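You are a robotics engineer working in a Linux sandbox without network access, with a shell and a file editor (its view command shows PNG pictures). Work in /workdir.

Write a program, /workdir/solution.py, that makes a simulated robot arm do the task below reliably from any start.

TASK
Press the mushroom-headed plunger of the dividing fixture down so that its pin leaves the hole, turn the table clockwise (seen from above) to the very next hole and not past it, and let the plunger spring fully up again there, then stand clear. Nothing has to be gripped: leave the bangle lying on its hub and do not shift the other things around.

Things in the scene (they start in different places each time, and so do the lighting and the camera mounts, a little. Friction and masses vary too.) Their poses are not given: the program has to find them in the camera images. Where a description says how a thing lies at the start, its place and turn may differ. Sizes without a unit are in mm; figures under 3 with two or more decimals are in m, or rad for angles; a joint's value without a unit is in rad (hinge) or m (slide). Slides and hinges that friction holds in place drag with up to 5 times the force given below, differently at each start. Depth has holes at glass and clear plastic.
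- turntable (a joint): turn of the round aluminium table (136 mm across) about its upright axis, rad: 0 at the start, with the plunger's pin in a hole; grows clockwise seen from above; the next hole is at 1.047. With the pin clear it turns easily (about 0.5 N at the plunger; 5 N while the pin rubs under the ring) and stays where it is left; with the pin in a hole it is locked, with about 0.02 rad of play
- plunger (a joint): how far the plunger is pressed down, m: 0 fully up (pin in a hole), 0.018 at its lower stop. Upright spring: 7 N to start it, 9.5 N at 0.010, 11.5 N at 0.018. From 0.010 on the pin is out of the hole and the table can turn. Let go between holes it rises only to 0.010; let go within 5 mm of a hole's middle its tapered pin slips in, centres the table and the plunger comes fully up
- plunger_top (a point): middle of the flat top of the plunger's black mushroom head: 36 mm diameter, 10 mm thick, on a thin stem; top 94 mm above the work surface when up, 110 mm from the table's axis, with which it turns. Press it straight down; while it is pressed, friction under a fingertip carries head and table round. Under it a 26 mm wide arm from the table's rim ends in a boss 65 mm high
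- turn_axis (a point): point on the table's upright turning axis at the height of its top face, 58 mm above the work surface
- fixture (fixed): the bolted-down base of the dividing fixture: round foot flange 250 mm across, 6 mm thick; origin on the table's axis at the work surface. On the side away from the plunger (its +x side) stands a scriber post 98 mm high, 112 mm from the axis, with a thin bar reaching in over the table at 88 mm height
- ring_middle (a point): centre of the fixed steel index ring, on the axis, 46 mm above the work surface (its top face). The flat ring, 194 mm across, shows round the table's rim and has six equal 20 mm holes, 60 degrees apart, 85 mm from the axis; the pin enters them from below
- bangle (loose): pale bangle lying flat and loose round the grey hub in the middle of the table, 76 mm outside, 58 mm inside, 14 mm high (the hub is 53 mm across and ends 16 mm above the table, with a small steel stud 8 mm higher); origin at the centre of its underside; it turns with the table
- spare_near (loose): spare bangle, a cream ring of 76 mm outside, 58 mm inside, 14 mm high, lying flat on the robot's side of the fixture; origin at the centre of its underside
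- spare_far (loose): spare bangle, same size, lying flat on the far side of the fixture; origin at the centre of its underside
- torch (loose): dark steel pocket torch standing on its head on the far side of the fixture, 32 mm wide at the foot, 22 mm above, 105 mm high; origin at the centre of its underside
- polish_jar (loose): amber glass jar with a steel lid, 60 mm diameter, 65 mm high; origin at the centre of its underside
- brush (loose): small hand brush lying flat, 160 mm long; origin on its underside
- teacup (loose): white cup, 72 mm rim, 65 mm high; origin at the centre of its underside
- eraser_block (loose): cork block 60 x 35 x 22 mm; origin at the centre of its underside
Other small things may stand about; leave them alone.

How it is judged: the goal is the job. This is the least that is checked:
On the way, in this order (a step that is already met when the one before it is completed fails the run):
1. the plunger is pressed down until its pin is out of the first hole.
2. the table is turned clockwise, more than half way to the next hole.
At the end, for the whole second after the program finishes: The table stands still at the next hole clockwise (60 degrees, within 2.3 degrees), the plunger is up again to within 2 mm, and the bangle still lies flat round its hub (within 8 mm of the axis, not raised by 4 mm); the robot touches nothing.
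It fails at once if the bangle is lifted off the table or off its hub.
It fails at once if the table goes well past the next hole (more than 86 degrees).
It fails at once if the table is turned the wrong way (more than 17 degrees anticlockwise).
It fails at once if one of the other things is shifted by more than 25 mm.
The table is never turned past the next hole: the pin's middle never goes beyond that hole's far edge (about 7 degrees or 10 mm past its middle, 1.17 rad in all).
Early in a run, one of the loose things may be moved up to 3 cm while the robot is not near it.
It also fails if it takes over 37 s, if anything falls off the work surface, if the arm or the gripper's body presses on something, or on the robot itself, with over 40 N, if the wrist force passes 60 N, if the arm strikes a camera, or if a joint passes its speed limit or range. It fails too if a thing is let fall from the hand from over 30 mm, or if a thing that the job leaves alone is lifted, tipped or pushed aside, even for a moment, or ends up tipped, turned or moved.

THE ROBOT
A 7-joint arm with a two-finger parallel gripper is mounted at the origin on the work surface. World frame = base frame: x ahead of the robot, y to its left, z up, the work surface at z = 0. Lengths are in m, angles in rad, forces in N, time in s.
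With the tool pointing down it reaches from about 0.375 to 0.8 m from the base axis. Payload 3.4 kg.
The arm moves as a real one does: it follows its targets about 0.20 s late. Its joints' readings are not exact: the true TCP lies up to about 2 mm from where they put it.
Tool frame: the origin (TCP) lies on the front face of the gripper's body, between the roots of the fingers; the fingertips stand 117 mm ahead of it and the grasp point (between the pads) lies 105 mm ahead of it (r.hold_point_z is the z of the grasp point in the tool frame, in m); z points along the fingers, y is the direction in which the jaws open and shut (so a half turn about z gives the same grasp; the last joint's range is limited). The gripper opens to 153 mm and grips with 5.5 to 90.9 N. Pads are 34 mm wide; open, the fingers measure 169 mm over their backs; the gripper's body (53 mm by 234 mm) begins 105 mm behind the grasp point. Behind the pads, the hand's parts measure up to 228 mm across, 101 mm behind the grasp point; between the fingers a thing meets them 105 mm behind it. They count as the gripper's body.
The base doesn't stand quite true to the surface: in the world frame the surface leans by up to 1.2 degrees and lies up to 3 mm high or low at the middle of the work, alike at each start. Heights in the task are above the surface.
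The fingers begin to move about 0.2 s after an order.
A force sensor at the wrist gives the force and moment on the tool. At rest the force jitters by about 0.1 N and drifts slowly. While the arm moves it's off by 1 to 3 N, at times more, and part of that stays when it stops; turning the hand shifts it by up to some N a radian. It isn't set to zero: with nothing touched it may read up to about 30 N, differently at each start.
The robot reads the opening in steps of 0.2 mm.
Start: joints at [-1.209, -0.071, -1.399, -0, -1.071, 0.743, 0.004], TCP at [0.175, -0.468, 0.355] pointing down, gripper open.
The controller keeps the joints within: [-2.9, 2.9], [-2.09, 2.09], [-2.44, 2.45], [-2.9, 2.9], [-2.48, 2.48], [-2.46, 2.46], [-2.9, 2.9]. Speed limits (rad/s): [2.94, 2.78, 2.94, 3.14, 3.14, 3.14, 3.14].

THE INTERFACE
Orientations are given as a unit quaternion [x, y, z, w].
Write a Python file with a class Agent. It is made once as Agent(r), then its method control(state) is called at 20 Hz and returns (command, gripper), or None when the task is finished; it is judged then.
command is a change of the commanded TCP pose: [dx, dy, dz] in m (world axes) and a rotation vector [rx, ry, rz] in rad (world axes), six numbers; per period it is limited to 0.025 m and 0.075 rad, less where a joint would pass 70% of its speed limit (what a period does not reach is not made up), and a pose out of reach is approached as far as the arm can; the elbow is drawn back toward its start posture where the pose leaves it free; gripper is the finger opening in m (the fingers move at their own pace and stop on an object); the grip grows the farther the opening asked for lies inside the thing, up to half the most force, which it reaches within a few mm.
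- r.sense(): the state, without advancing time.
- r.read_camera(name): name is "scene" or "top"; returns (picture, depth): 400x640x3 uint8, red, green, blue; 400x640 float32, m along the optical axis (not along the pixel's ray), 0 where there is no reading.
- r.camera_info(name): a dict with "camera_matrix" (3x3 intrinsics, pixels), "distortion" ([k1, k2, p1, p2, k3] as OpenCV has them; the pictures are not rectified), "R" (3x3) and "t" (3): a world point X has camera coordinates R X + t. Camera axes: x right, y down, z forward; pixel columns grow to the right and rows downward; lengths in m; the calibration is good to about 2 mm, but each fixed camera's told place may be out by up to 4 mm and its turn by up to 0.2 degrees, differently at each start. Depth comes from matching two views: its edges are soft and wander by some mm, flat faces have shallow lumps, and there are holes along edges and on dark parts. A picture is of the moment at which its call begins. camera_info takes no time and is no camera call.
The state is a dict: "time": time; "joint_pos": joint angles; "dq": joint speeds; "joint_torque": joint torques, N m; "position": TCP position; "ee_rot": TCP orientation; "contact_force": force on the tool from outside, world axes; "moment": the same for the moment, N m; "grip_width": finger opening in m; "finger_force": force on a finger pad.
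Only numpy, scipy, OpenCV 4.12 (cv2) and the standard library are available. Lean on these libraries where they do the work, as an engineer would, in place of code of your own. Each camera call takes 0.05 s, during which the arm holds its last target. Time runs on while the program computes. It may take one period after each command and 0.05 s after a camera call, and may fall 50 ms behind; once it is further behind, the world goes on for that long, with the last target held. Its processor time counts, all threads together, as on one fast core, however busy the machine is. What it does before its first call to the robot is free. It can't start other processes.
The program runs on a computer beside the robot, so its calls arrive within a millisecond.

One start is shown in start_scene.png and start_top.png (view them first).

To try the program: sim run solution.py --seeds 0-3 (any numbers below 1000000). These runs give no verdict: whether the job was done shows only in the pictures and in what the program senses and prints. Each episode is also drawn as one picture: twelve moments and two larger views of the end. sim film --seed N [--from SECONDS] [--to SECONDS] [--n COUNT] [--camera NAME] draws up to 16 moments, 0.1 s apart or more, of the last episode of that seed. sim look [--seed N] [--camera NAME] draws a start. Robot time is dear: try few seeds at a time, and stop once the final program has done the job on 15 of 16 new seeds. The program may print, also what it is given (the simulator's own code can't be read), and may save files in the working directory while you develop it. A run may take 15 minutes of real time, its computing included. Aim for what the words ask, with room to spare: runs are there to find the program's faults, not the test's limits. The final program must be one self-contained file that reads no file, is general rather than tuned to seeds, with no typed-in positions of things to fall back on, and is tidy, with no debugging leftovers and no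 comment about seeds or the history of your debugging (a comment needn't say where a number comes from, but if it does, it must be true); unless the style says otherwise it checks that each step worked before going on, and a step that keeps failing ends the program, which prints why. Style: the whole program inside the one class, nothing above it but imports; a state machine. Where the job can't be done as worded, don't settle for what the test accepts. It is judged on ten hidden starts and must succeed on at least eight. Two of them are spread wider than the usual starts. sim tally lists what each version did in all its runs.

View /workdir/start_scene.png

View /workdir/start_top.png

```bash
cd /workdir; ls -la; sim --help; nproc; python3 -V
```

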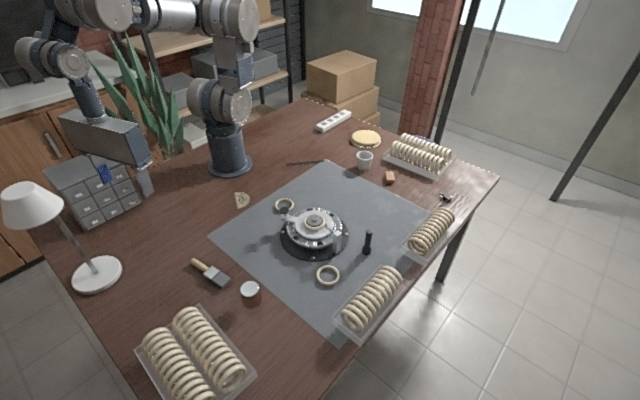

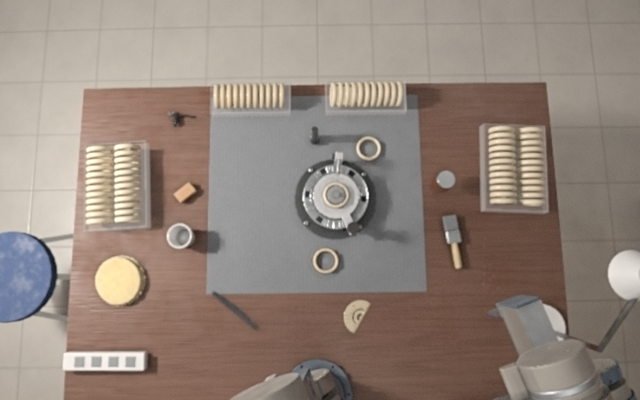

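```text
total 680
drwxr-xr-x  3 agent agent   4096 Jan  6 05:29 .
drwxr-xr-x 23 root  root    4096 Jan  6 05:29 ..
drwxr-xr-x  2 agent agent   4096 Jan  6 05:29 pics
-rw-r--r--  1 agent agent 368674 Jan  1  1970 start_scene.png
-rw-r--r--  1 agent agent 309271 Jan  1  1970 start_top.png
usage: sim [-h] {run,look,film,tally} ...

positional arguments:
  {run,look,film,tally}

options:
  -h, --help            show this help message and exit
4
Python 3.13.15
```

```bash
cd /workdir; sim run --help; sim look --help; sim film --help; sim tally --help
mkdir -p data
cat > grab.py <<'E'
import numpy as np, pickle, time
class Agent:
    def __init__(s,r):
        s.r=r
    def control(s,st):
        r=s.r
        d={'st':st,'hz':r.hold_point_z}
        for c in('top','scene'):
            d[c]=[r.read_camera(c) for _ in range(4)]
            d[c+'_i']=r.camera_info(c)
        import os
        n=len(os.listdir('/workdir/data'))
        pickle.dump(d,open('/workdir/data/g%d_%d.pkl'%(n,os.getpid()),'wb'))
        print(st,d['top_i'],d['scene_i'],[a for a in dir(r) if a[0]!='_'])
        return None
E
sim run grab.py --seeds 0-1; ls data pics
```

```text
usage: sim run [-h] [--seeds SEEDS] [--film] program

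positional arguments:
  program

options:
  -h, --help     show this help message and exit
  --seeds SEEDS
  --film
usage: sim look [-h] [--seed SEED] [--camera CAMERA]

options:
  -h, --help       show this help message and exit
  --seed SEED
  --camera CAMERA
usage: sim film [-h] [--seed SEED] [--from START] [--to STOP] [--n N]
                [--camera CAMERA]

options:
  -h, --help       show this help message and exit
  --seed SEED
  --from START
  --to STOP
  --n N
  --camera CAMERA
usage: sim tally [-h] [program]

positional arguments:
  program

options:
  -h, --help  show this help message and exit
seed 0: ran (1.7 s)
  peaks (forces smoothed over 0.04 s; joint_speed as a share of its limit): {'wrist_N': 0.05, 'joint_speed': 0.0}
  printed:
    {'time': 0.0, 'joint_pos': array([-1.20929615e+00, -7.04839179e-02, -1.39861453e+00,  8.67922575e-05,
           -1.07124356e+00,  7.42785915e-01,  3.70227194e-03]), 'dq': array([-1.22388551e-03, -4.81420089e-04, -8.81447378e-04, -5.34687375e-04,
            1.00333369e-03,  2.39585082e-03, -1.65571134e-05]), 'joint_torque': array([-4.04553062e-01, -3.67168287e+01,  4.32673766e+01, -1.49125279e+00,
            3.31525485e+00, -7.07589489e-03,  5.24136617e-03]), 'position': array([ 0.17510673, -0.46826998,  0.35499866]), 'ee_rot': array([ 5.69985939e-01,  8.21654397e-01,  1.95552195e-04, -2.09833863e-04]), 'contact_force': array([ 2.98671419,  5.42886585, -9.07347286]), 'moment': array([ 0.18939215, -0.19126586, -0.05395194]), 'finger_force': 0.0, 'grip_width': 0.15296300000000002} {'camera_matrix': array([[466.15618178,   0.        , 314.45057669],
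           [  0.        , 466.15618178, 205.22073499],
           [  0.        ,   0.        ,   1.        ]]), 'distortion': array([-0.02911535,  0.        ,  0.        ,  0.        ,  0.        ]), 'R': array([[-0.00586868, -0.99996104, -0.0065936 ],
           [-0.98513688,  0.0069134 , -0.17163197],
           [ 0.17167087,  0.00548835, -0.98513907]]), 't': array([-0.00825047,  0.55608541,  1.31613869])} {'camera_matrix': array([[338.55034755,   0.        , 316.22896378],
           [  0.        , 338.55034755, 203.75432545],
           [  0.        ,   0.        ,   1.        ]]), 'distortion': array([0.007853, 0.      , 0.      , 0.      , 0.      ]), 'R': array([[ 0.7433896 ,  0.66874429,  0.01236857],
           [ 0.46124035, -0.49915683, -0.73355286],
           [-0.48438543,  0.55102045, -0.67951985]]), 't': array([-0.40375005, -0.19207441,  1.5552841 ])} ['IKError', 'camera_info', 'hold_point_z', 'read_camera', 'sense']
seed 1: ran (1.7 s)
  peaks (forces smoothed over 0.04 s; joint_speed as a share of its limit): {'wrist_N': 0.05, 'joint_speed': 0.0}
  printed:
    {'time': 0.0, 'joint_pos': array([-1.20929465e+00, -7.04825470e-02, -1.39861662e+00,  8.53033081e-05,
           -1.07124314e+00,  7.42789872e-01,  3.69931529e-03]), 'dq': array([-1.05966743e-03, -6.43649527e-05,  1.26109648e-03,  4.36818759e-04,
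            1.14429960e-03,  1.54343076e-03,  3.05176046e-04]), 'joint_torque': array([-4.03790923e-01, -3.67111577e+01,  4.32701029e+01, -1.48450206e+00,
            3.32030653e+00, -4.89782028e-03,  5.15257302e-03]), 'position': array([ 0.17510643, -0.46826865,  0.35499694]), 'ee_rot': array([ 5.69984256e-01,  8.21655563e-01,  1.96938862e-04, -2.13122827e-04]), 'contact_force': array([ 0.72236106, -5.39766194, -2.34571194]), 'moment': array([-0.06330297, -0.01401164, -0.00436347]), 'finger_force': 0.0, 'grip_width': 0.15296300000000002} {'camera_matrix': array([[466.15618178,   0.        , 314.45057669],
           [  0.        , 466.15618178, 205.22073499],
           [  0.        ,   0.        ,   1.        ]]), 'distortion': array([-0.02911535,  0.        ,  0.        ,  0.        ,  0.        ]), 'R': array([[-0.01991364, -0.99973419, -0.01161854],
           [-0.98371061,  0.02166833, -0.17844866],
           [ 0.17865298,  0.00787572, -0.98388063]]), 't': array([0.01286378, 0.55427617, 1.3370749 ])} {'camera_matrix': array([[338.55034755,   0.        , 316.22896378],
           [  0.        , 338.55034755, 203.75432545],
           [  0.        ,   0.        ,   1.        ]]), 'distortion': array([0.007853, 0.      , 0.      , 0.      , 0.      ]), 'R': array([[ 0.75355699,  0.65714531,  0.01766072],
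           [ 0.44028991, -0.48457227, -0.75586673],
           [-0.48815638,  0.5773645 , -0.65448727]]), 't': array([-0.4148992 , -0.17680168,  1.54416576])} ['IKError', 'camera_info', 'hold_point_z', 'read_camera', 'sense']
2 run
data:
g0_880.pkl
g1_879.pkl

pics:
```

```bash
cd /workdir; sed -i '/print(st/d' grab.py; sim run grab.py --seeds 2-11 | grep -c ran; ls data
cat > viz.py <<'E'
import pickle,glob,cv2,numpy as np
fs=sorted(glob.glob('data/g*.pkl'),key=lambda f:int(f.split('/g')[1].split('_')[0]))
D=[pickle.load(open(f,'rb')) for f in fs]
if __name__=='__main__':
    ims=[d['top'][0][0][60:340,180:480,::-1] for d in D]
    cv2.imwrite('pics/all.png',cv2.resize(np.vstack([np.hstack(ims[i:i+4]) for i in range(0,12,4)]),None,fx=1.4,fy=1.4))
E
python3 viz.py
```

View /workdir/pics/all.png

```text
10
g0_880.pkl
g10_4387.pkl
g11_4384.pkl
g1_879.pkl
g2_1603.pkl
g3_1598.pkl
g4_1599.pkl
g5_1600.pkl
g6_3000.pkl
g7_2995.pkl
g8_2992.pkl
g9_2991.pkl
```

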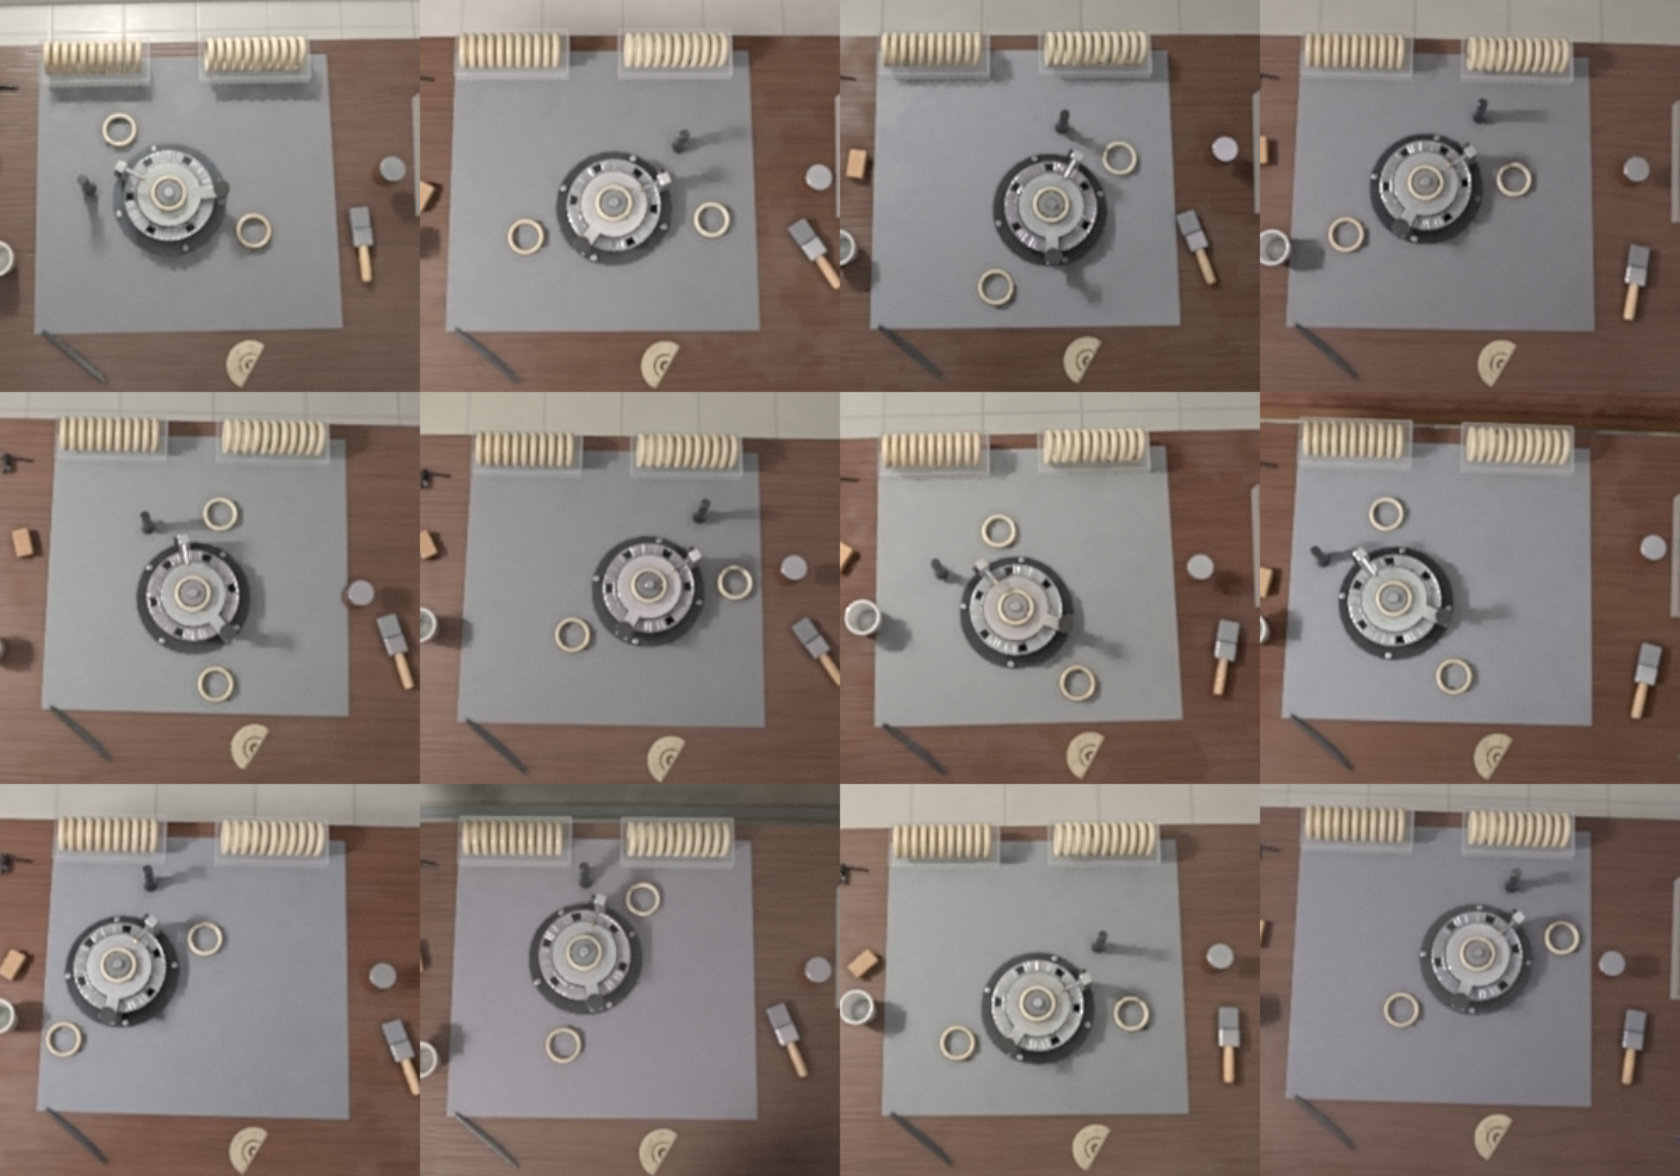

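```bash
cd /workdir; cat > viz2.py <<'E'
from viz import *
def cloud(dep,ci):
    v,u=np.mgrid[:400,:640]
    n=cv2.undistortPoints(np.stack([u,v],-1).reshape(-1,1,2).astype(np.float64),ci['camera_matrix'],ci['distortion']).reshape(400,640,2)
    P=np.dstack([n,np.ones((400,640))])*dep[...,None]
    return (P-ci['t'])@ci['R']
if __name__=='__main__':
  rows=[]
  for d in D[:4]:
    row=[]
    P=cloud(d['top'][0][1],d['top_i'])
    m=((abs(P[...,2]-.06)<.012)&(abs(P[...,0]-.55)<.2)&(abs(P[...,1])<.25)).astype(np.float32)
    b=cv2.blur(m,(45,45)); v,u=np.unravel_index(b.argmax(),b.shape); c=P[v,u].copy(); c[2]=.06;print(c)
    for cam in('top','scene'):
        ci=d[cam+'_i']; im,dep=d[cam][0]
        P=cloud(dep,ci)
        q=ci['camera_matrix']@(ci['R']@c+ci['t']);u,v=(q[:2]/q[2]).astype(int)
        w=55 if cam=='top' else 45
        h=cv2.applyColorMap(np.clip((P[...,2]+.01)/.12*255,0,255).astype(np.uint8),cv2.COLORMAP_JET);h[dep==0]=0
        for x in(im[...,::-1],h): row.append(cv2.resize(x[v-w:v+w,u-w:u+w],(440,440),interpolation=cv2.INTER_NEAREST))
    rows.append(np.hstack(row))
    a=np.array([x[1] for x in d['top']]);print(np.median(a.std(0)), np.array([x[0] for x in d['top']]).std(0).mean())
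  cv2.imwrite('pics/z.png',np.vstack(rows))
E
python3 viz2.py
```

View /workdir/pics/z.png

```text
[0.56850065 0.04573554 0.06      ]
0.0030715584 1.0809415597133503
[ 0.54846399 -0.02213669  0.06      ]
0.0030038047 1.0067334920811675
[ 0.53943541 -0.05630127  0.06      ]
0.0030613614 1.171438231124951
[0.59386085 0.04409066 0.06      ]
0.0031118928 1.1404142788650224
```

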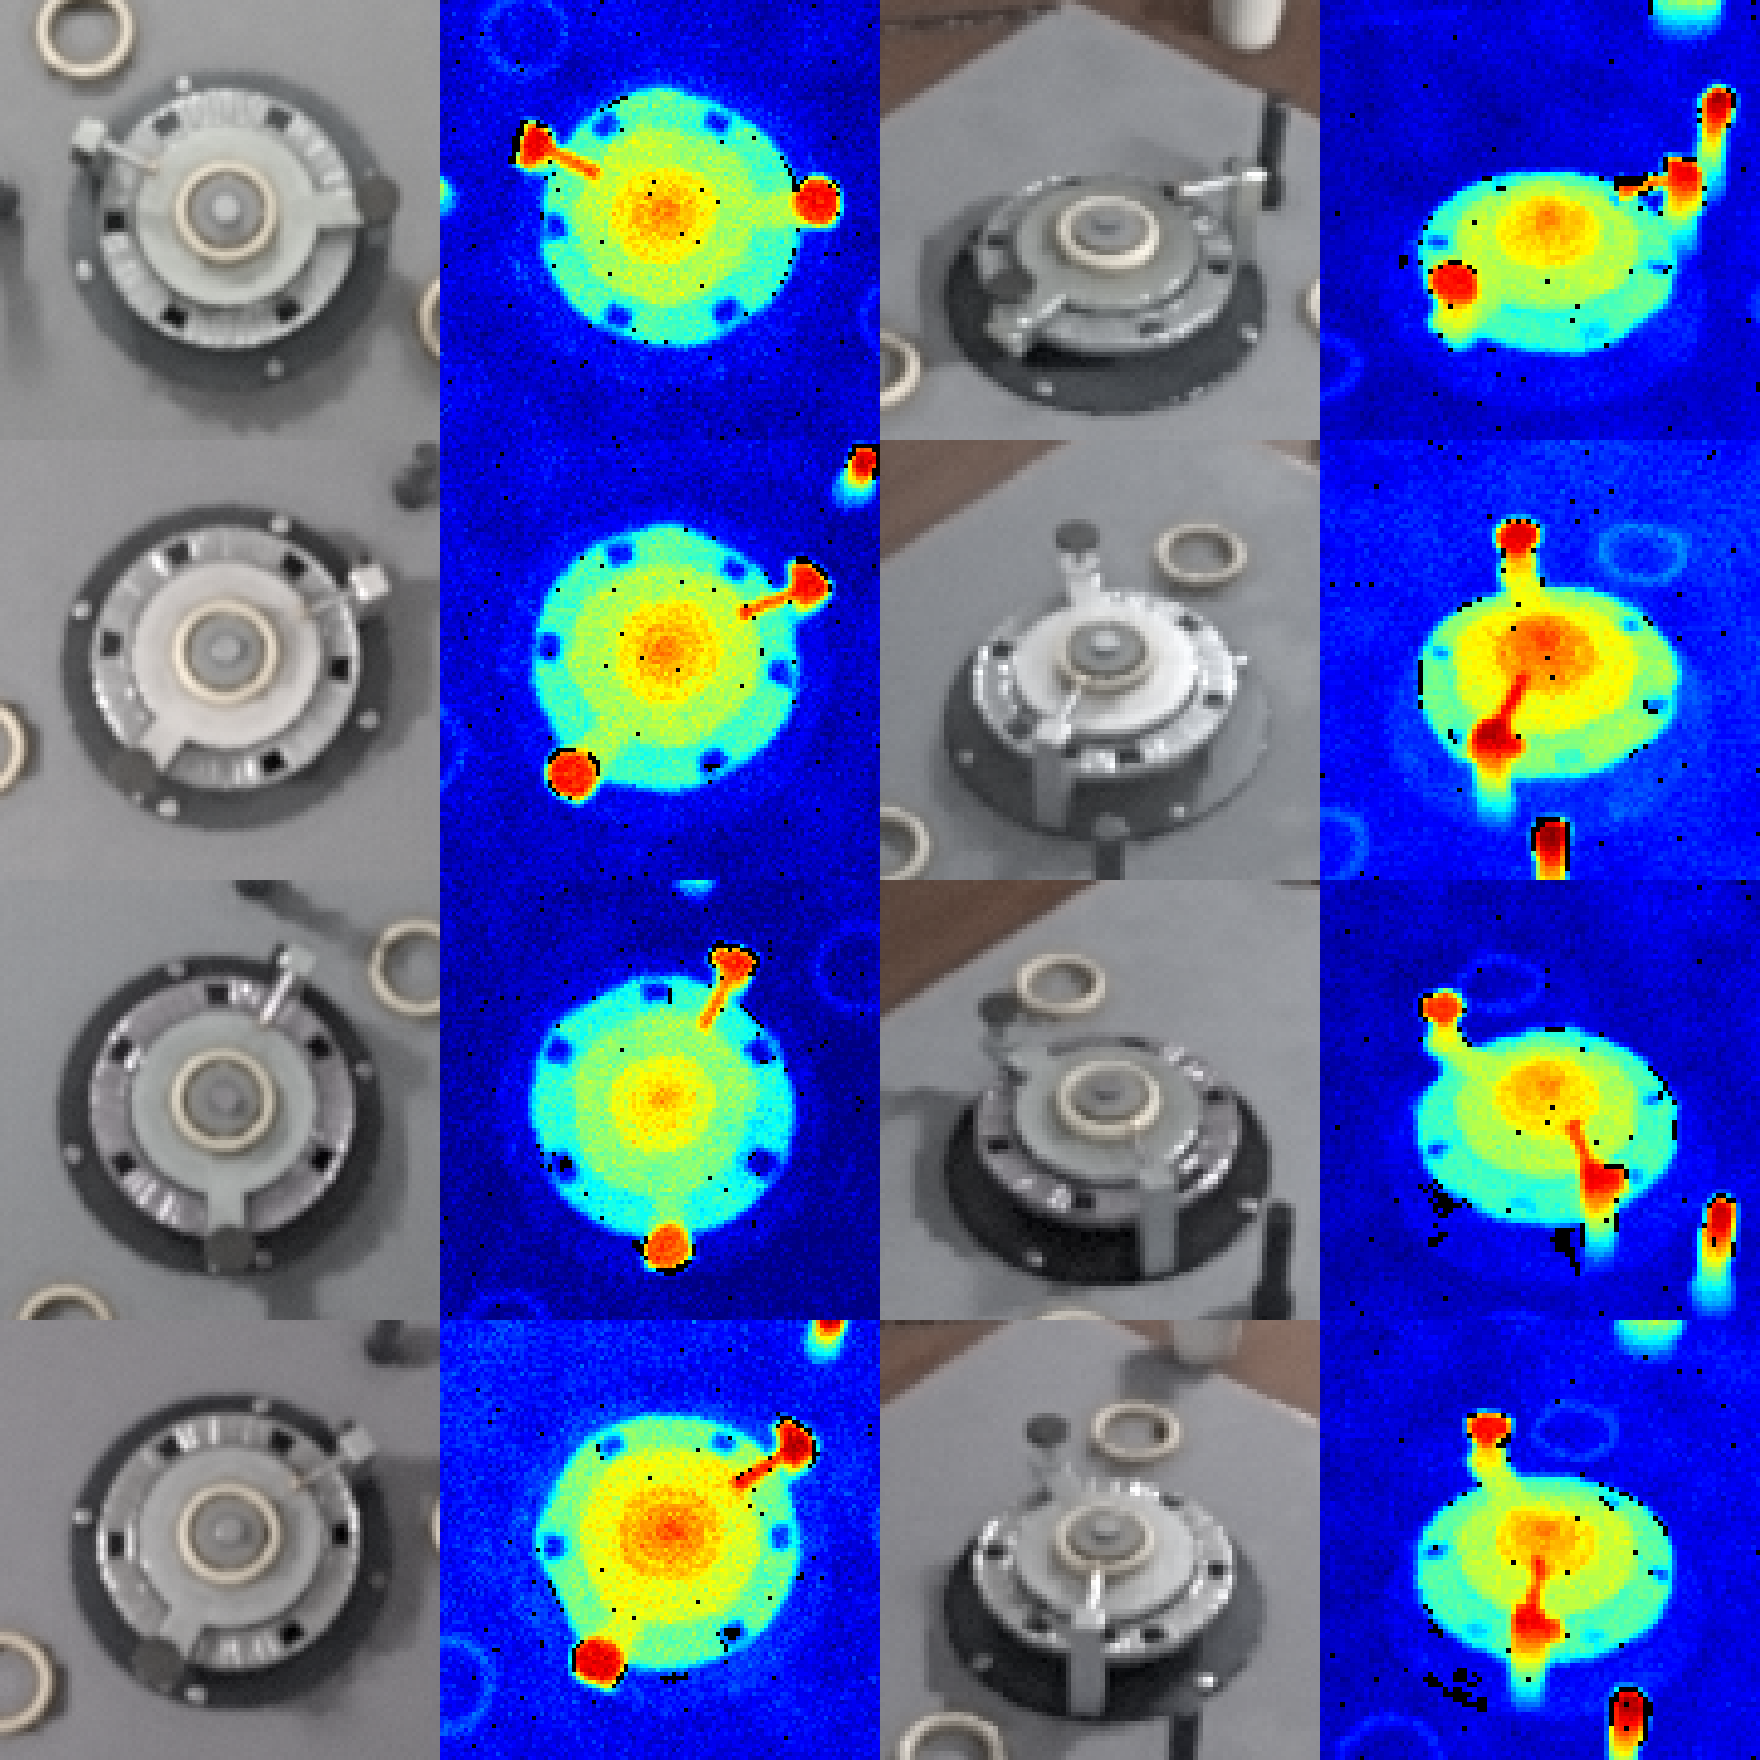

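```bash
cd /workdir; cat > proto.py <<'E'
from viz import *
from viz2 import cloud
from scipy import ndimage as ni, optimize as op
def plane(P,ok):
    m=ok&(P[...,0]>.3)&(P[...,0]<.82)&(abs(P[...,1])<.4)&(abs(P[...,2])<.03)
    Q=P[m][::3];A=np.c_[Q[:,:2],np.ones(len(Q))];k=np.ones(len(Q),bool)
    for t in(.012,.008,.005,.005):
        c=np.linalg.lstsq(A[k],Q[k,2],rcond=None)[0];k=abs(A@c-Q[:,2])<t
    return c
def proj(X,ci):
    X=np.asarray(X);c=X@ci['R'].T+ci['t'];n=c[...,:2]/c[...,2:]
    n=n*(1+ci['distortion'][0]*(n**2).sum(-1,keepdims=True));K=ci['camera_matrix']
    return n*[K[0,0],K[1,1]]+K[:2,2]
def samp(g,X,ci):
    uv=proj(X,ci);return ni.map_coordinates(g,[uv[...,1],uv[...,0]],order=1,mode='nearest')
rows=[]
for d in D:
    out={}
    for cam in('top','scene'):
        ci=d[cam+'_i'];ds=np.array([x[1] for x in d[cam]]);n=(ds>0).sum(0);dep=ds.sum(0)/np.maximum(n,1)
        P=cloud(dep,ci);c=plane(P,n>0);H=P[...,2]-P[...,:2]@c[:2]-c[2]
        g=np.mean([x[0] for x in d[cam]],0).mean(-1)
        out[cam]=(ci,P,H,n>0,c,g)
    ci,P,H,ok,c,g=out['top']
    s=.004;ij=np.floor((P[ok][:,:2]-[.2,-.5])/s).astype(int);k=((ij>=0)&(ij<[190,250])).all(1)
    idx=ij[k]@[250,1];cnt=np.bincount(idx,minlength=47500);hm=(np.bincount(idx,np.clip(H[ok][k],0,.1),47500)/np.maximum(cnt,1)).reshape(190,250).astype(np.float32)
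    rr=np.hypot(*np.mgrid[-32:33,-32:33])*s
    T=np.select([rr<.038,rr<.068,rr<.097,rr<.125],[.073,.058,.046,.006],0).astype(np.float32)
    M=cv2.matchTemplate(hm,T,cv2.TM_SQDIFF);i,j=np.unravel_index(M.argmin(),M.shape)
    c0=np.array([.2,-.5])+(np.array([i,j])+32.5)*s
    print('coarse',c0,np.sqrt(M.min()/T.size).round(4))
    row=[]
    for cam in out:
        ci,P,H,ok,cc,g=out[cam]
        z0=(c0@c[:2]+c[2]+c0@out['scene'][4][:2]+out['scene'][4][2])/3
        print(' ',cam,'tilt',np.degrees(cc[:2]).round(2),'z',(1e3*(c0@cc[:2]+cc[2])).round(1),end=' ')
        a=np.linspace(0,2*np.pi,120,endpoint=False);u=np.c_[np.cos(a),np.sin(a)]
        def W(xy,h): return np.concatenate([xy,((xy-c0)@c[:2]+z0+h)[...,None]],-1)
        def sc(p,R,h,sg):
            e=samp(g,W(p+u*(R-.002),h),ci)-samp(g,W(p+u*(R+.002),h),ci)
            return np.tanh((e*sg if sg else abs(e))/30).mean()
        circ=[(.097,.046,1),(.068,.058,0),(.125,.006,-1),(.038,.072,1),(.0275,.073,-1)]
        for C in circ:
            r=op.minimize(lambda p:-sc(c0+p,*C),[0,0],method='Nelder-Mead',options=dict(initial_simplex=[[0,0],[.003,0],[0,.003]],xatol=1e-4))
            print((r.x*1e3).round(1),round(-r.fun,2),end=' | ')
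        print()
        y,x=np.mgrid[.14:-.14:280j,.14:-.14:280j]
        row.append(samp(g,W(c0+np.dstack([y,x]),.046),ci))
    rows.append(np.hstack(row))
cv2.imwrite('pics/o.png',np.vstack([np.hstack(rows[i:i+3]) for i in range(0,12,3)]))
E
python3 proto.py
```

View /workdir/pics/o.png

```text
coarse [0.578 0.042] 0.0147
  top tilt [0.32 0.66] z -0.6 [-1.8  1.2] 0.88 | [-3.3  0.6] 0.7 | [-4.   1.1] 0.48 | [-2.6  1. ] 0.69 | [-1.9  0.9] 0.76 | 
  scene tilt [0.52 0.61] z -0.6 [ 3.3 -7.1] 0.36 | [ 3.9 -8.4] 0.51 | [ 4.6 -8.8] 0.42 | [ 4.8 -8.7] 0.83 | [ 5.6 -9.5] 0.77 | 
coarse [ 0.554 -0.022] 0.0154
  top tilt [0.46 0.5 ] z -1.2 [ 0.8 -0.1] 0.91 | [-0.  -0.5] 0.84 | [ 0.7 -0.4] 0.63 | [0.2 0.4] 0.7 | [-0.2  0.5] 0.77 | 
  scene tilt [0.25 0.6 ] z 6.6 [-6.   0.5] 0.61 | [-6.9  1.2] 0.68 | [-0.7 -1.9] 0.18 | [-7.3  2.2] 0.09 | [-4.5  0.1] 0.62 | 
coarse [ 0.542 -0.054] 0.0148
  top tilt [0.42 0.45] z -6.2 [ 0.3 -0.4] 0.88 | [-0.3 -1.2] 0.76 | [-0.5 -0.9] 0.72 | [-0.3 -0.2] 0.82 | [-0.  -0.1] 0.73 | 
  scene tilt [0.33 0.42] z -1.8 [  7.1 -10.1] 0.43 | [-0.3 -1.6] 0.61 | [ 0.9 -3.2] 0.52 | [ 1.  -2.5] 0.73 | [ 2.3 -2.9] 0.73 | 
coarse [0.602 0.038] 0.0152
  top tilt [0.58 0.45] z 4.5 [-1.1  1.4] 0.88 | [-1.9  0.4] 0.73 | [-1.5  1. ] 0.65 | [-2.2  1.3] 0.83 | [-1.7  1.6] 0.74 | 
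  scene tilt [0.47 0.73] z 0.7 [-5.2  2. ] 0.6 | [-5.6  1.4] 0.57 | [-3.1  0.9] 0.4 | [-5.6  2.1] 0.41 | [-4.   0.9] 0.67 | 
coarse [0.542 0.006] 0.0152
  top tilt [0.42 0.32] z -1.0 [-2.2  1.6] 0.89 | [-2.8 -0.2] 0.77 | [-2.8  0.5] 0.71 | [-3.4  1.2] 0.81 | [-3.1  1.5] 0.66 | 
  scene tilt [0.51 0.4 ] z -2.2 [-1.8  0.9] 0.35 | [-2.   0.8] 0.57 | [0.1 0.6] 0.44 | [-1.7  1.6] 0.59 | [-0.2  0.3] 0.65 | 
coarse [ 0.578 -0.078] 0.0152
  top tilt [0.33 0.43] z -3.9 [0.4 0.3] 0.87 | [-0.1 -0.7] 0.85 | [ 0.  -0.3] 0.65 | [-0.4  0.7] 0.67 | [-0.2  1. ] 0.78 | 
  scene tilt [0.35 0.52] z 3.9 [1.2 2.6] 0.56 | [0.2 2. ] 0.6 | [2.9 0.7] 0.43 | [1.  2.9] 0.58 | [2.3 1.8] 0.7 | 
coarse [0.534 0.022] 0.0149
  top tilt [0.52 0.46] z 1.2 [2.2 0.8] 0.93 | [ 1.8 -0.3] 0.71 | [1.9 0.2] 0.73 | [1.6 0.5] 0.75 | [2.1 0.9] 0.63 | 
  scene tilt [0.53 0.66] z 2.1 [ 4.2 -5.8] 0.36 | [-0.6 -2.6] 0.49 | [-2.2  0. ] 0.54 | [-2.8  0.2] 0.74 | [-1.4 -0.5] 0.65 | 
coarse [0.546 0.098] 0.0151
  top tilt [0.4  0.48] z -0.7 [-2.6 -0.8] 0.92 | [-2.7 -2.3] 0.77 | [-2.6 -1.9] 0.74 | [-3.3 -1.4] 0.76 | [-3.1 -1. ] 0.66 | 
  scene tilt [0.53 0.34] z -2.3 [ 3.4 -2.6] 0.61 | [ 4.4 -5.5] 0.57 | [ 5.3 -7.4] 0.3 | [ 3.6 -2.4] -0.04 | [ 5.8 -6.2] 0.56 | 
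coarse [0.594 0.162] 0.0147
  top tilt [0.55 0.39] z 3.0 [-0.1 -1.1] 0.89 | [-0.7 -1.9] 0.81 | [ 0.  -2.1] 0.7 | [-1.1 -1.6] 0.75 | [-1.  -0.9] 0.8 | 
  scene tilt [0.31 0.55] z 6.0 [1.9 0.2] 0.68 | [2.9 1.2] 0.59 | [ 9.  -3.6] 0.23 | [-0.9  2. ] -0.12 | [ 3.2 -0.9] 0.6 | 
coarse [0.63  0.038] 0.0153
  top tilt [0.47 0.23] z 1.9 [1.6 0.8] 0.86 | [ 1.5 -0.1] 0.76 | [ 2.3 -0.1] 0.69 | [0.5 0.8] 0.71 | [0.7 1.2] 0.64 | 
  scene tilt [0.48 0.48] z 0.7 [2.8 3. ] 0.67 | [3.8 1.7] 0.74 | [  2.7 -25.1] 0.12 | [5.4 6.4] -0.24 | [5.2 1.6] 0.38 | 
coarse [ 0.518 -0.01 ] 0.015
  top tilt [0.23 0.43] z 0.9 [-1.1  1.6] 0.92 | [-1.7  1.3] 0.62 | [-1.7  1.2] 0.65 | [-1.6  2. ] 0.84 | [-1.6  2.2] 0.81 | 
  scene tilt [0.28 0.46] z -0.2 [ 1.9 -2.2] 0.59 | [ 5.6 -2.7] 0.46 | [ 2.7 -3.6] 0.53 | [ 2.7 -1.8] 0.67 | [ 3.8 -3.1] 0.77 | 
coarse [ 0.606 -0.074] 0.0149
  top tilt [0.4  0.58] z -4.2 [ 0.1 -0.2] 0.83 | [-0.1 -1.2] 0.82 | [-0.1 -0.8] 0.57 | [-0.8  0.3] 0.68 | [-0.6  0.2] 0.68 | 
  scene tilt [0.65 0.54] z -0.9 [3.2 4.1] 0.61 | [3.1 3.3] 0.63 | [6.2 2.6] 0.26 | [2.7 4.4] 0.35 | [4.2 2.7] 0.6 | 
[ WARN:0@1.403] global loadsave.cpp:1063 imwrite_ Unsupported depth image for selected encoder is fallbacked to CV_8U.
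```

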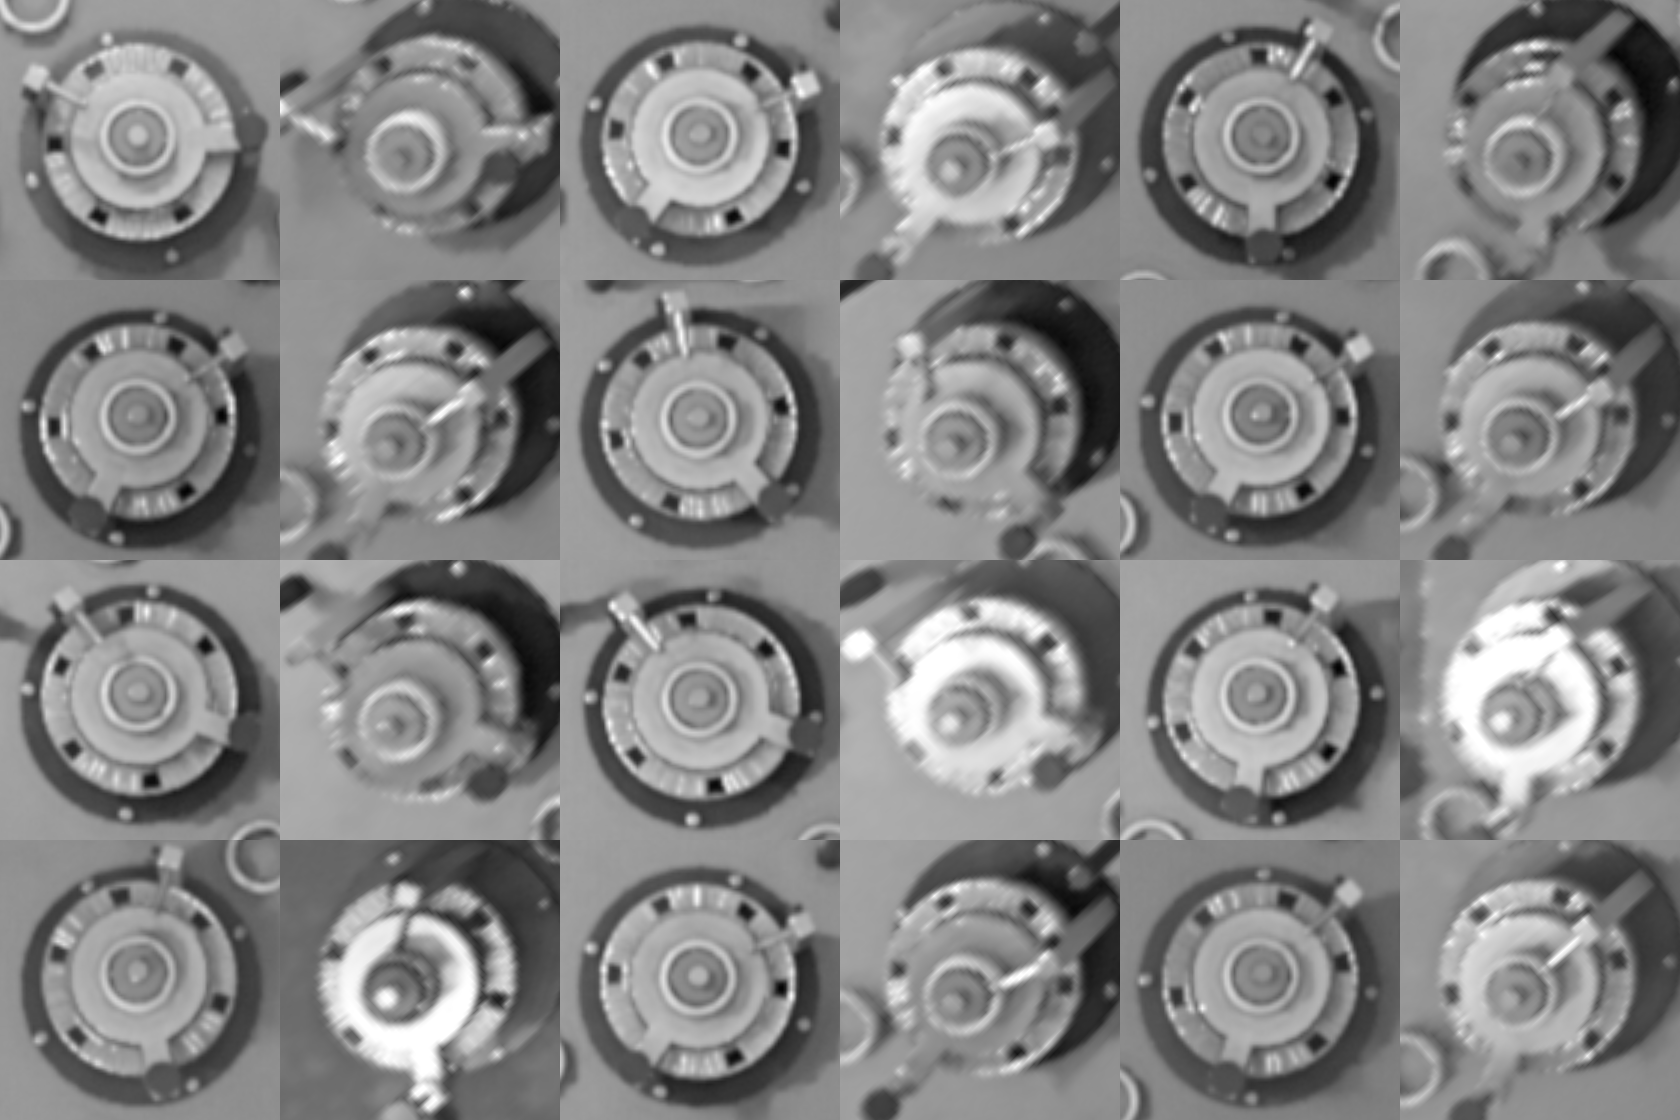

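```bash
cd /workdir; cat > proto2.py <<'E'
exec(open('proto.py').read().split("rows=[]")[0])
PROF=np.array([(0,.074),(.027,.074),(.038,.072),(.038,.058),(.068,.058),(.068,.046),(.097,.046),(.097,.036)])
def dist(q):
    a,b=PROF[:-1],PROF[1:];e=b-a;w=q[:,None]-a
    t=np.clip((w*e).sum(-1)/(e*e).sum(-1),0,1)
    return np.linalg.norm(w-t[...,None]*e,axis=-1).min(1)
for d in D:
    out={}
    for cam in('top','scene'):
        ci=d[cam+'_i'];ds=np.array([x[1] for x in d[cam]]);n=(ds>0).sum(0);dep=ds.sum(0)/np.maximum(n,1)
        P=cloud(dep,ci);c=plane(P,n>0);H=P[...,2]-P[...,:2]@c[:2]-c[2]
        g=np.mean([x[0] for x in d[cam]],0).mean(-1)
        out[cam]=(ci,P,H,n>0,c,g)
    ci,P,H,ok,c,g=out['top']
    s=.004;ij=np.floor((P[ok][:,:2]-[.2,-.5])/s).astype(int);k=((ij>=0)&(ij<[190,250])).all(1)
    idx=ij[k]@[250,1];cnt=np.bincount(idx,minlength=47500);hm=(np.bincount(idx,np.clip(H[ok][k],0,.1),47500)/np.maximum(cnt,1)).reshape(190,250).astype(np.float32)
    rr=np.hypot(*np.mgrid[-32:33,-32:33])*s
    T=np.select([rr<.038,rr<.068,rr<.097,rr<.125],[.073,.058,.046,.006],0).astype(np.float32)
    M=cv2.matchTemplate(hm,T,cv2.TM_SQDIFF);i,j=np.unravel_index(M.argmin(),M.shape)
    c0=np.array([.2,-.5])+(np.array([i,j])+32.5)*s
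    print('coarse',c0)
    for cam in out:
        ci,P,H,ok,cc,g=out[cam]
        m=ok&(np.linalg.norm(P[...,:2]-c0,axis=-1)<.115)&(H>.035)&(H<.08)
        Q=P[m][:,:2];h=H[m]
        r=op.least_squares(lambda p:dist(np.c_[np.linalg.norm(Q-c0-p[:2],axis=1),h-p[2]]),[0,0,0],loss='cauchy',f_scale=.003,x_scale=.001)
        cen=c0+r.x[:2]
        a=np.linspace(0,2*np.pi,120,endpoint=False);u=np.c_[np.cos(a),np.sin(a)]
        def W(xy,h): return np.concatenate([xy,(xy@cc[:2]+cc[2]+h)[...,None]],-1)
        def sc(p,R,h,sg):
            e=samp(g,W(p+u*(R-.002),h),ci)-samp(g,W(p+u*(R+.002),h),ci)
            return np.tanh((e*sg if sg else abs(e))/30).mean()
        circ=[(.097,.046,1),(.068,.058,0),(.0275,.073,-1)]
        r2=op.minimize(lambda p:-sum(sc(cen+p,*C) for C in circ),[0,0],method='Nelder-Mead',options=dict(initial_simplex=[[0,0],[.003,0],[0,.003]],xatol=1e-4))
        print(' ',cam,m.sum(),(r.x*1e3).round(1),'rms',(np.median(r.fun)*1e3).round(1),'colour-depth',(r2.x*1e3).round(1),end=' ')
        m=ok&(H>.076)&(H<.11);Q=P[m][:,:2]-cen;h=H[m]
        A=np.radians(np.arange(360));U=np.c_[np.cos(A),np.sin(A)]
        k=np.linalg.norm(Q,axis=1)<.14;Q=Q[k];h=h[k]
        al=Q@U.T;ac=Q@np.c_[-U[:,1],U[:,0]].T
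        head=(np.hypot(al-.11,ac)<.018).sum(0);bar=((al>.05)&(al<.085)&(abs(ac)<.012)).sum(0)
        S=head-3*bar;b=S.argmax();p=.11*U[b]
        for _ in range(3):
            k=np.linalg.norm(Q-p,axis=1)<.025;p=Q[k].mean(0)
        o=abs((np.arange(360)-b+180)%360-180)>40;b2=np.where(o,head,0).argmax()
        ph=np.arctan2(p[1],p[0])
        print('head',head[b],bar[b],'post',head[b2],bar[b2],(b2-b)%360,'ang',np.degrees(ph).round(1),'R',(np.linalg.norm(p)*1e3).round(1),'h',(np.median(h[k])*1e3-r.x[2]*1e3).round(1),end=' ')
        if cam=='top':
            ds=np.radians(np.arange(-8,8,.1));sc_=[]
            for e in ds:
                aa=(ph+e+np.arange(1,6)[:,None,None]*np.pi/3+np.linspace(-.1,.1,9)[:,None])+np.zeros(5);R=np.linspace(.079,.091,5)
                sc_.append(np.minimum(samp(g,W(cen+r2.x+np.stack([R*np.cos(aa),R*np.sin(aa)],-1),.044),ci),130).mean())
            print('holes',np.degrees(ds[np.argmin(sc_)]).round(1),end='')
        print()
E
python3 proto2.py
```

```text
coarse [0.578 0.042]
  top 2946 [-0.6  1.1 -1.3] rms 1.7 colour-depth [-1.5 -0.1] head 98 0 post 61 24 151 ang -90.7 R 110.6 h 93.2 holes 2.2
  scene 1425 [-0.6 -2.6 -1.3] rms 1.5 colour-depth [ 5.3 -6.7] head 59 0 post 43 9 149 ang -86.9 R 111.6 h 93.5 
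coarse [ 0.554 -0.022]
  top 3033 [ 1.6 -1.3 -1.3] rms 1.7 colour-depth [-1.1  1.7] head 102 0 post 81 27 152 ang 143.3 R 112.3 h 92.9 holes 0.1
  scene 1463 [-6.9  1.2 -0.9] rms 1.6 colour-depth [ 4.7 -4.4] head 34 0 post 67 20 150 ang 143.9 R 105.9 h 92.0 
coarse [ 0.542 -0.054]
  top 2974 [ 0.9 -0.6 -1.3] rms 1.6 colour-depth [-0.2  0.2] head 91 0 post 72 22 150 ang 179.7 R 109.2 h 91.7 holes 0.4
  scene 1491 [-4.9  1.1 -0.9] rms 1.4 colour-depth [ 6.9 -4.9] head 37 0 post 60 18 151 ang -178.5 R 107.3 h 91.9 
coarse [0.602 0.038]
  top 2873 [-0.9  1.3 -1.1] rms 1.7 colour-depth [-1.4  0.1] head 104 0 post 67 25 152 ang 154.8 R 110.9 h 91.9 holes -0.8
  scene 1453 [-8.9  7.7 -1.3] rms 1.4 colour-depth [ 3.8 -6. ] head 34 0 post 65 20 154 ang 155.5 R 107.5 h 93.5 
coarse [0.542 0.006]
  top 2974 [-1.6 -0.7 -0.5] rms 1.6 colour-depth [-1.3  1.9] head 102 0 post 71 24 152 ang -140.6 R 110.8 h 92.9 holes 1.9
  scene 1471 [-5.5  6.5 -1.1] rms 1.4 colour-depth [ 3.7 -5.2] head 41 0 post 46 18 151 ang -137.7 R 111.8 h 93.1 
coarse [ 0.578 -0.078]
  top 2857 [ 3.6 -2.5 -1.6] rms 1.6 colour-depth [-2.8  2.8] head 106 0 post 71 23 149 ang 152.2 R 111.1 h 94.5 holes -0.0
  scene 1637 [ 0.2  3.8 -1.3] rms 1.4 colour-depth [ 4.2 -4.5] head 39 0 post 73 20 150 ang 153.5 R 105.6 h 93.8 
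coarse [0.534 0.022]
  top 2973 [ 2.3 -1.5 -1.1] rms 1.6 colour-depth [-0.3  2.1] head 99 0 post 66 19 152 ang -113.0 R 108.0 h 91.9 holes 1.2
  scene 1496 [-6.9  4.8 -1. ] rms 1.6 colour-depth [ 5.8 -6.1] head 49 0 post 40 9 150 ang -108.4 R 110.5 h 92.5 
coarse [0.546 0.098]
  top 2993 [-1.  -1.2 -1.3] rms 1.6 colour-depth [-1.9 -0. ] head 102 0 post 73 24 153 ang -111.6 R 111.3 h 92.9 holes 1.2
  scene 1344 [ 0.6  0.5 -1. ] rms 1.6 colour-depth [ 3.7 -5.2] head 45 0 post 36 7 150 ang -108.7 R 111.8 h 88.7 
coarse [0.594 0.162]
  top 2983 [-0.3 -0.  -1.7] rms 1.6 colour-depth [-0.5 -1. ] head 101 0 post 68 21 151 ang 173.8 R 110.8 h 93.3 holes -1.5
  scene 1226 [ 2.   2.5 -1.2] rms 1.5 colour-depth [ 3.  -6.3] head 29 0 post 56 17 150 ang 174.0 R 107.7 h 92.5 
coarse [0.63  0.038]
  top 2925 [ 2.7 -0.2 -1.2] rms 1.6 colour-depth [-1.7  1. ] head 98 0 post 76 20 153 ang -168.4 R 112.2 h 93.9 holes 1.2
  scene 1524 [ 2.4  6.8 -0.8] rms 1.4 colour-depth [ 1.7 -4.4] head 42 0 post 59 20 150 ang -164.6 R 108.7 h 92.3 
coarse [ 0.518 -0.01 ]
  top 2926 [-0.6 -0.1 -1.8] rms 1.6 colour-depth [-0.9  2.1] head 93 0 post 66 22 150 ang 145.2 R 111.5 h 92.4 holes -0.0
  scene 1429 [-1.6  2.4 -1.8] rms 1.5 colour-depth [ 4.6 -5.2] head 33 0 post 59 17 154 ang 145.3 R 106.5 h 92.4 
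coarse [ 0.606 -0.074]
  top 2879 [ 0.1 -1.1 -0.9] rms 1.7 colour-depth [-0.1  0.9] head 84 0 post 62 21 152 ang 161.1 R 110.5 h 93.7 holes 0.7
  scene 1672 [ 0.8  7.1 -1.6] rms 1.4 colour-depth [ 3.5 -4.6] head 43 0 post 76 19 152 ang 162.7 R 107.2 h 95.8
```

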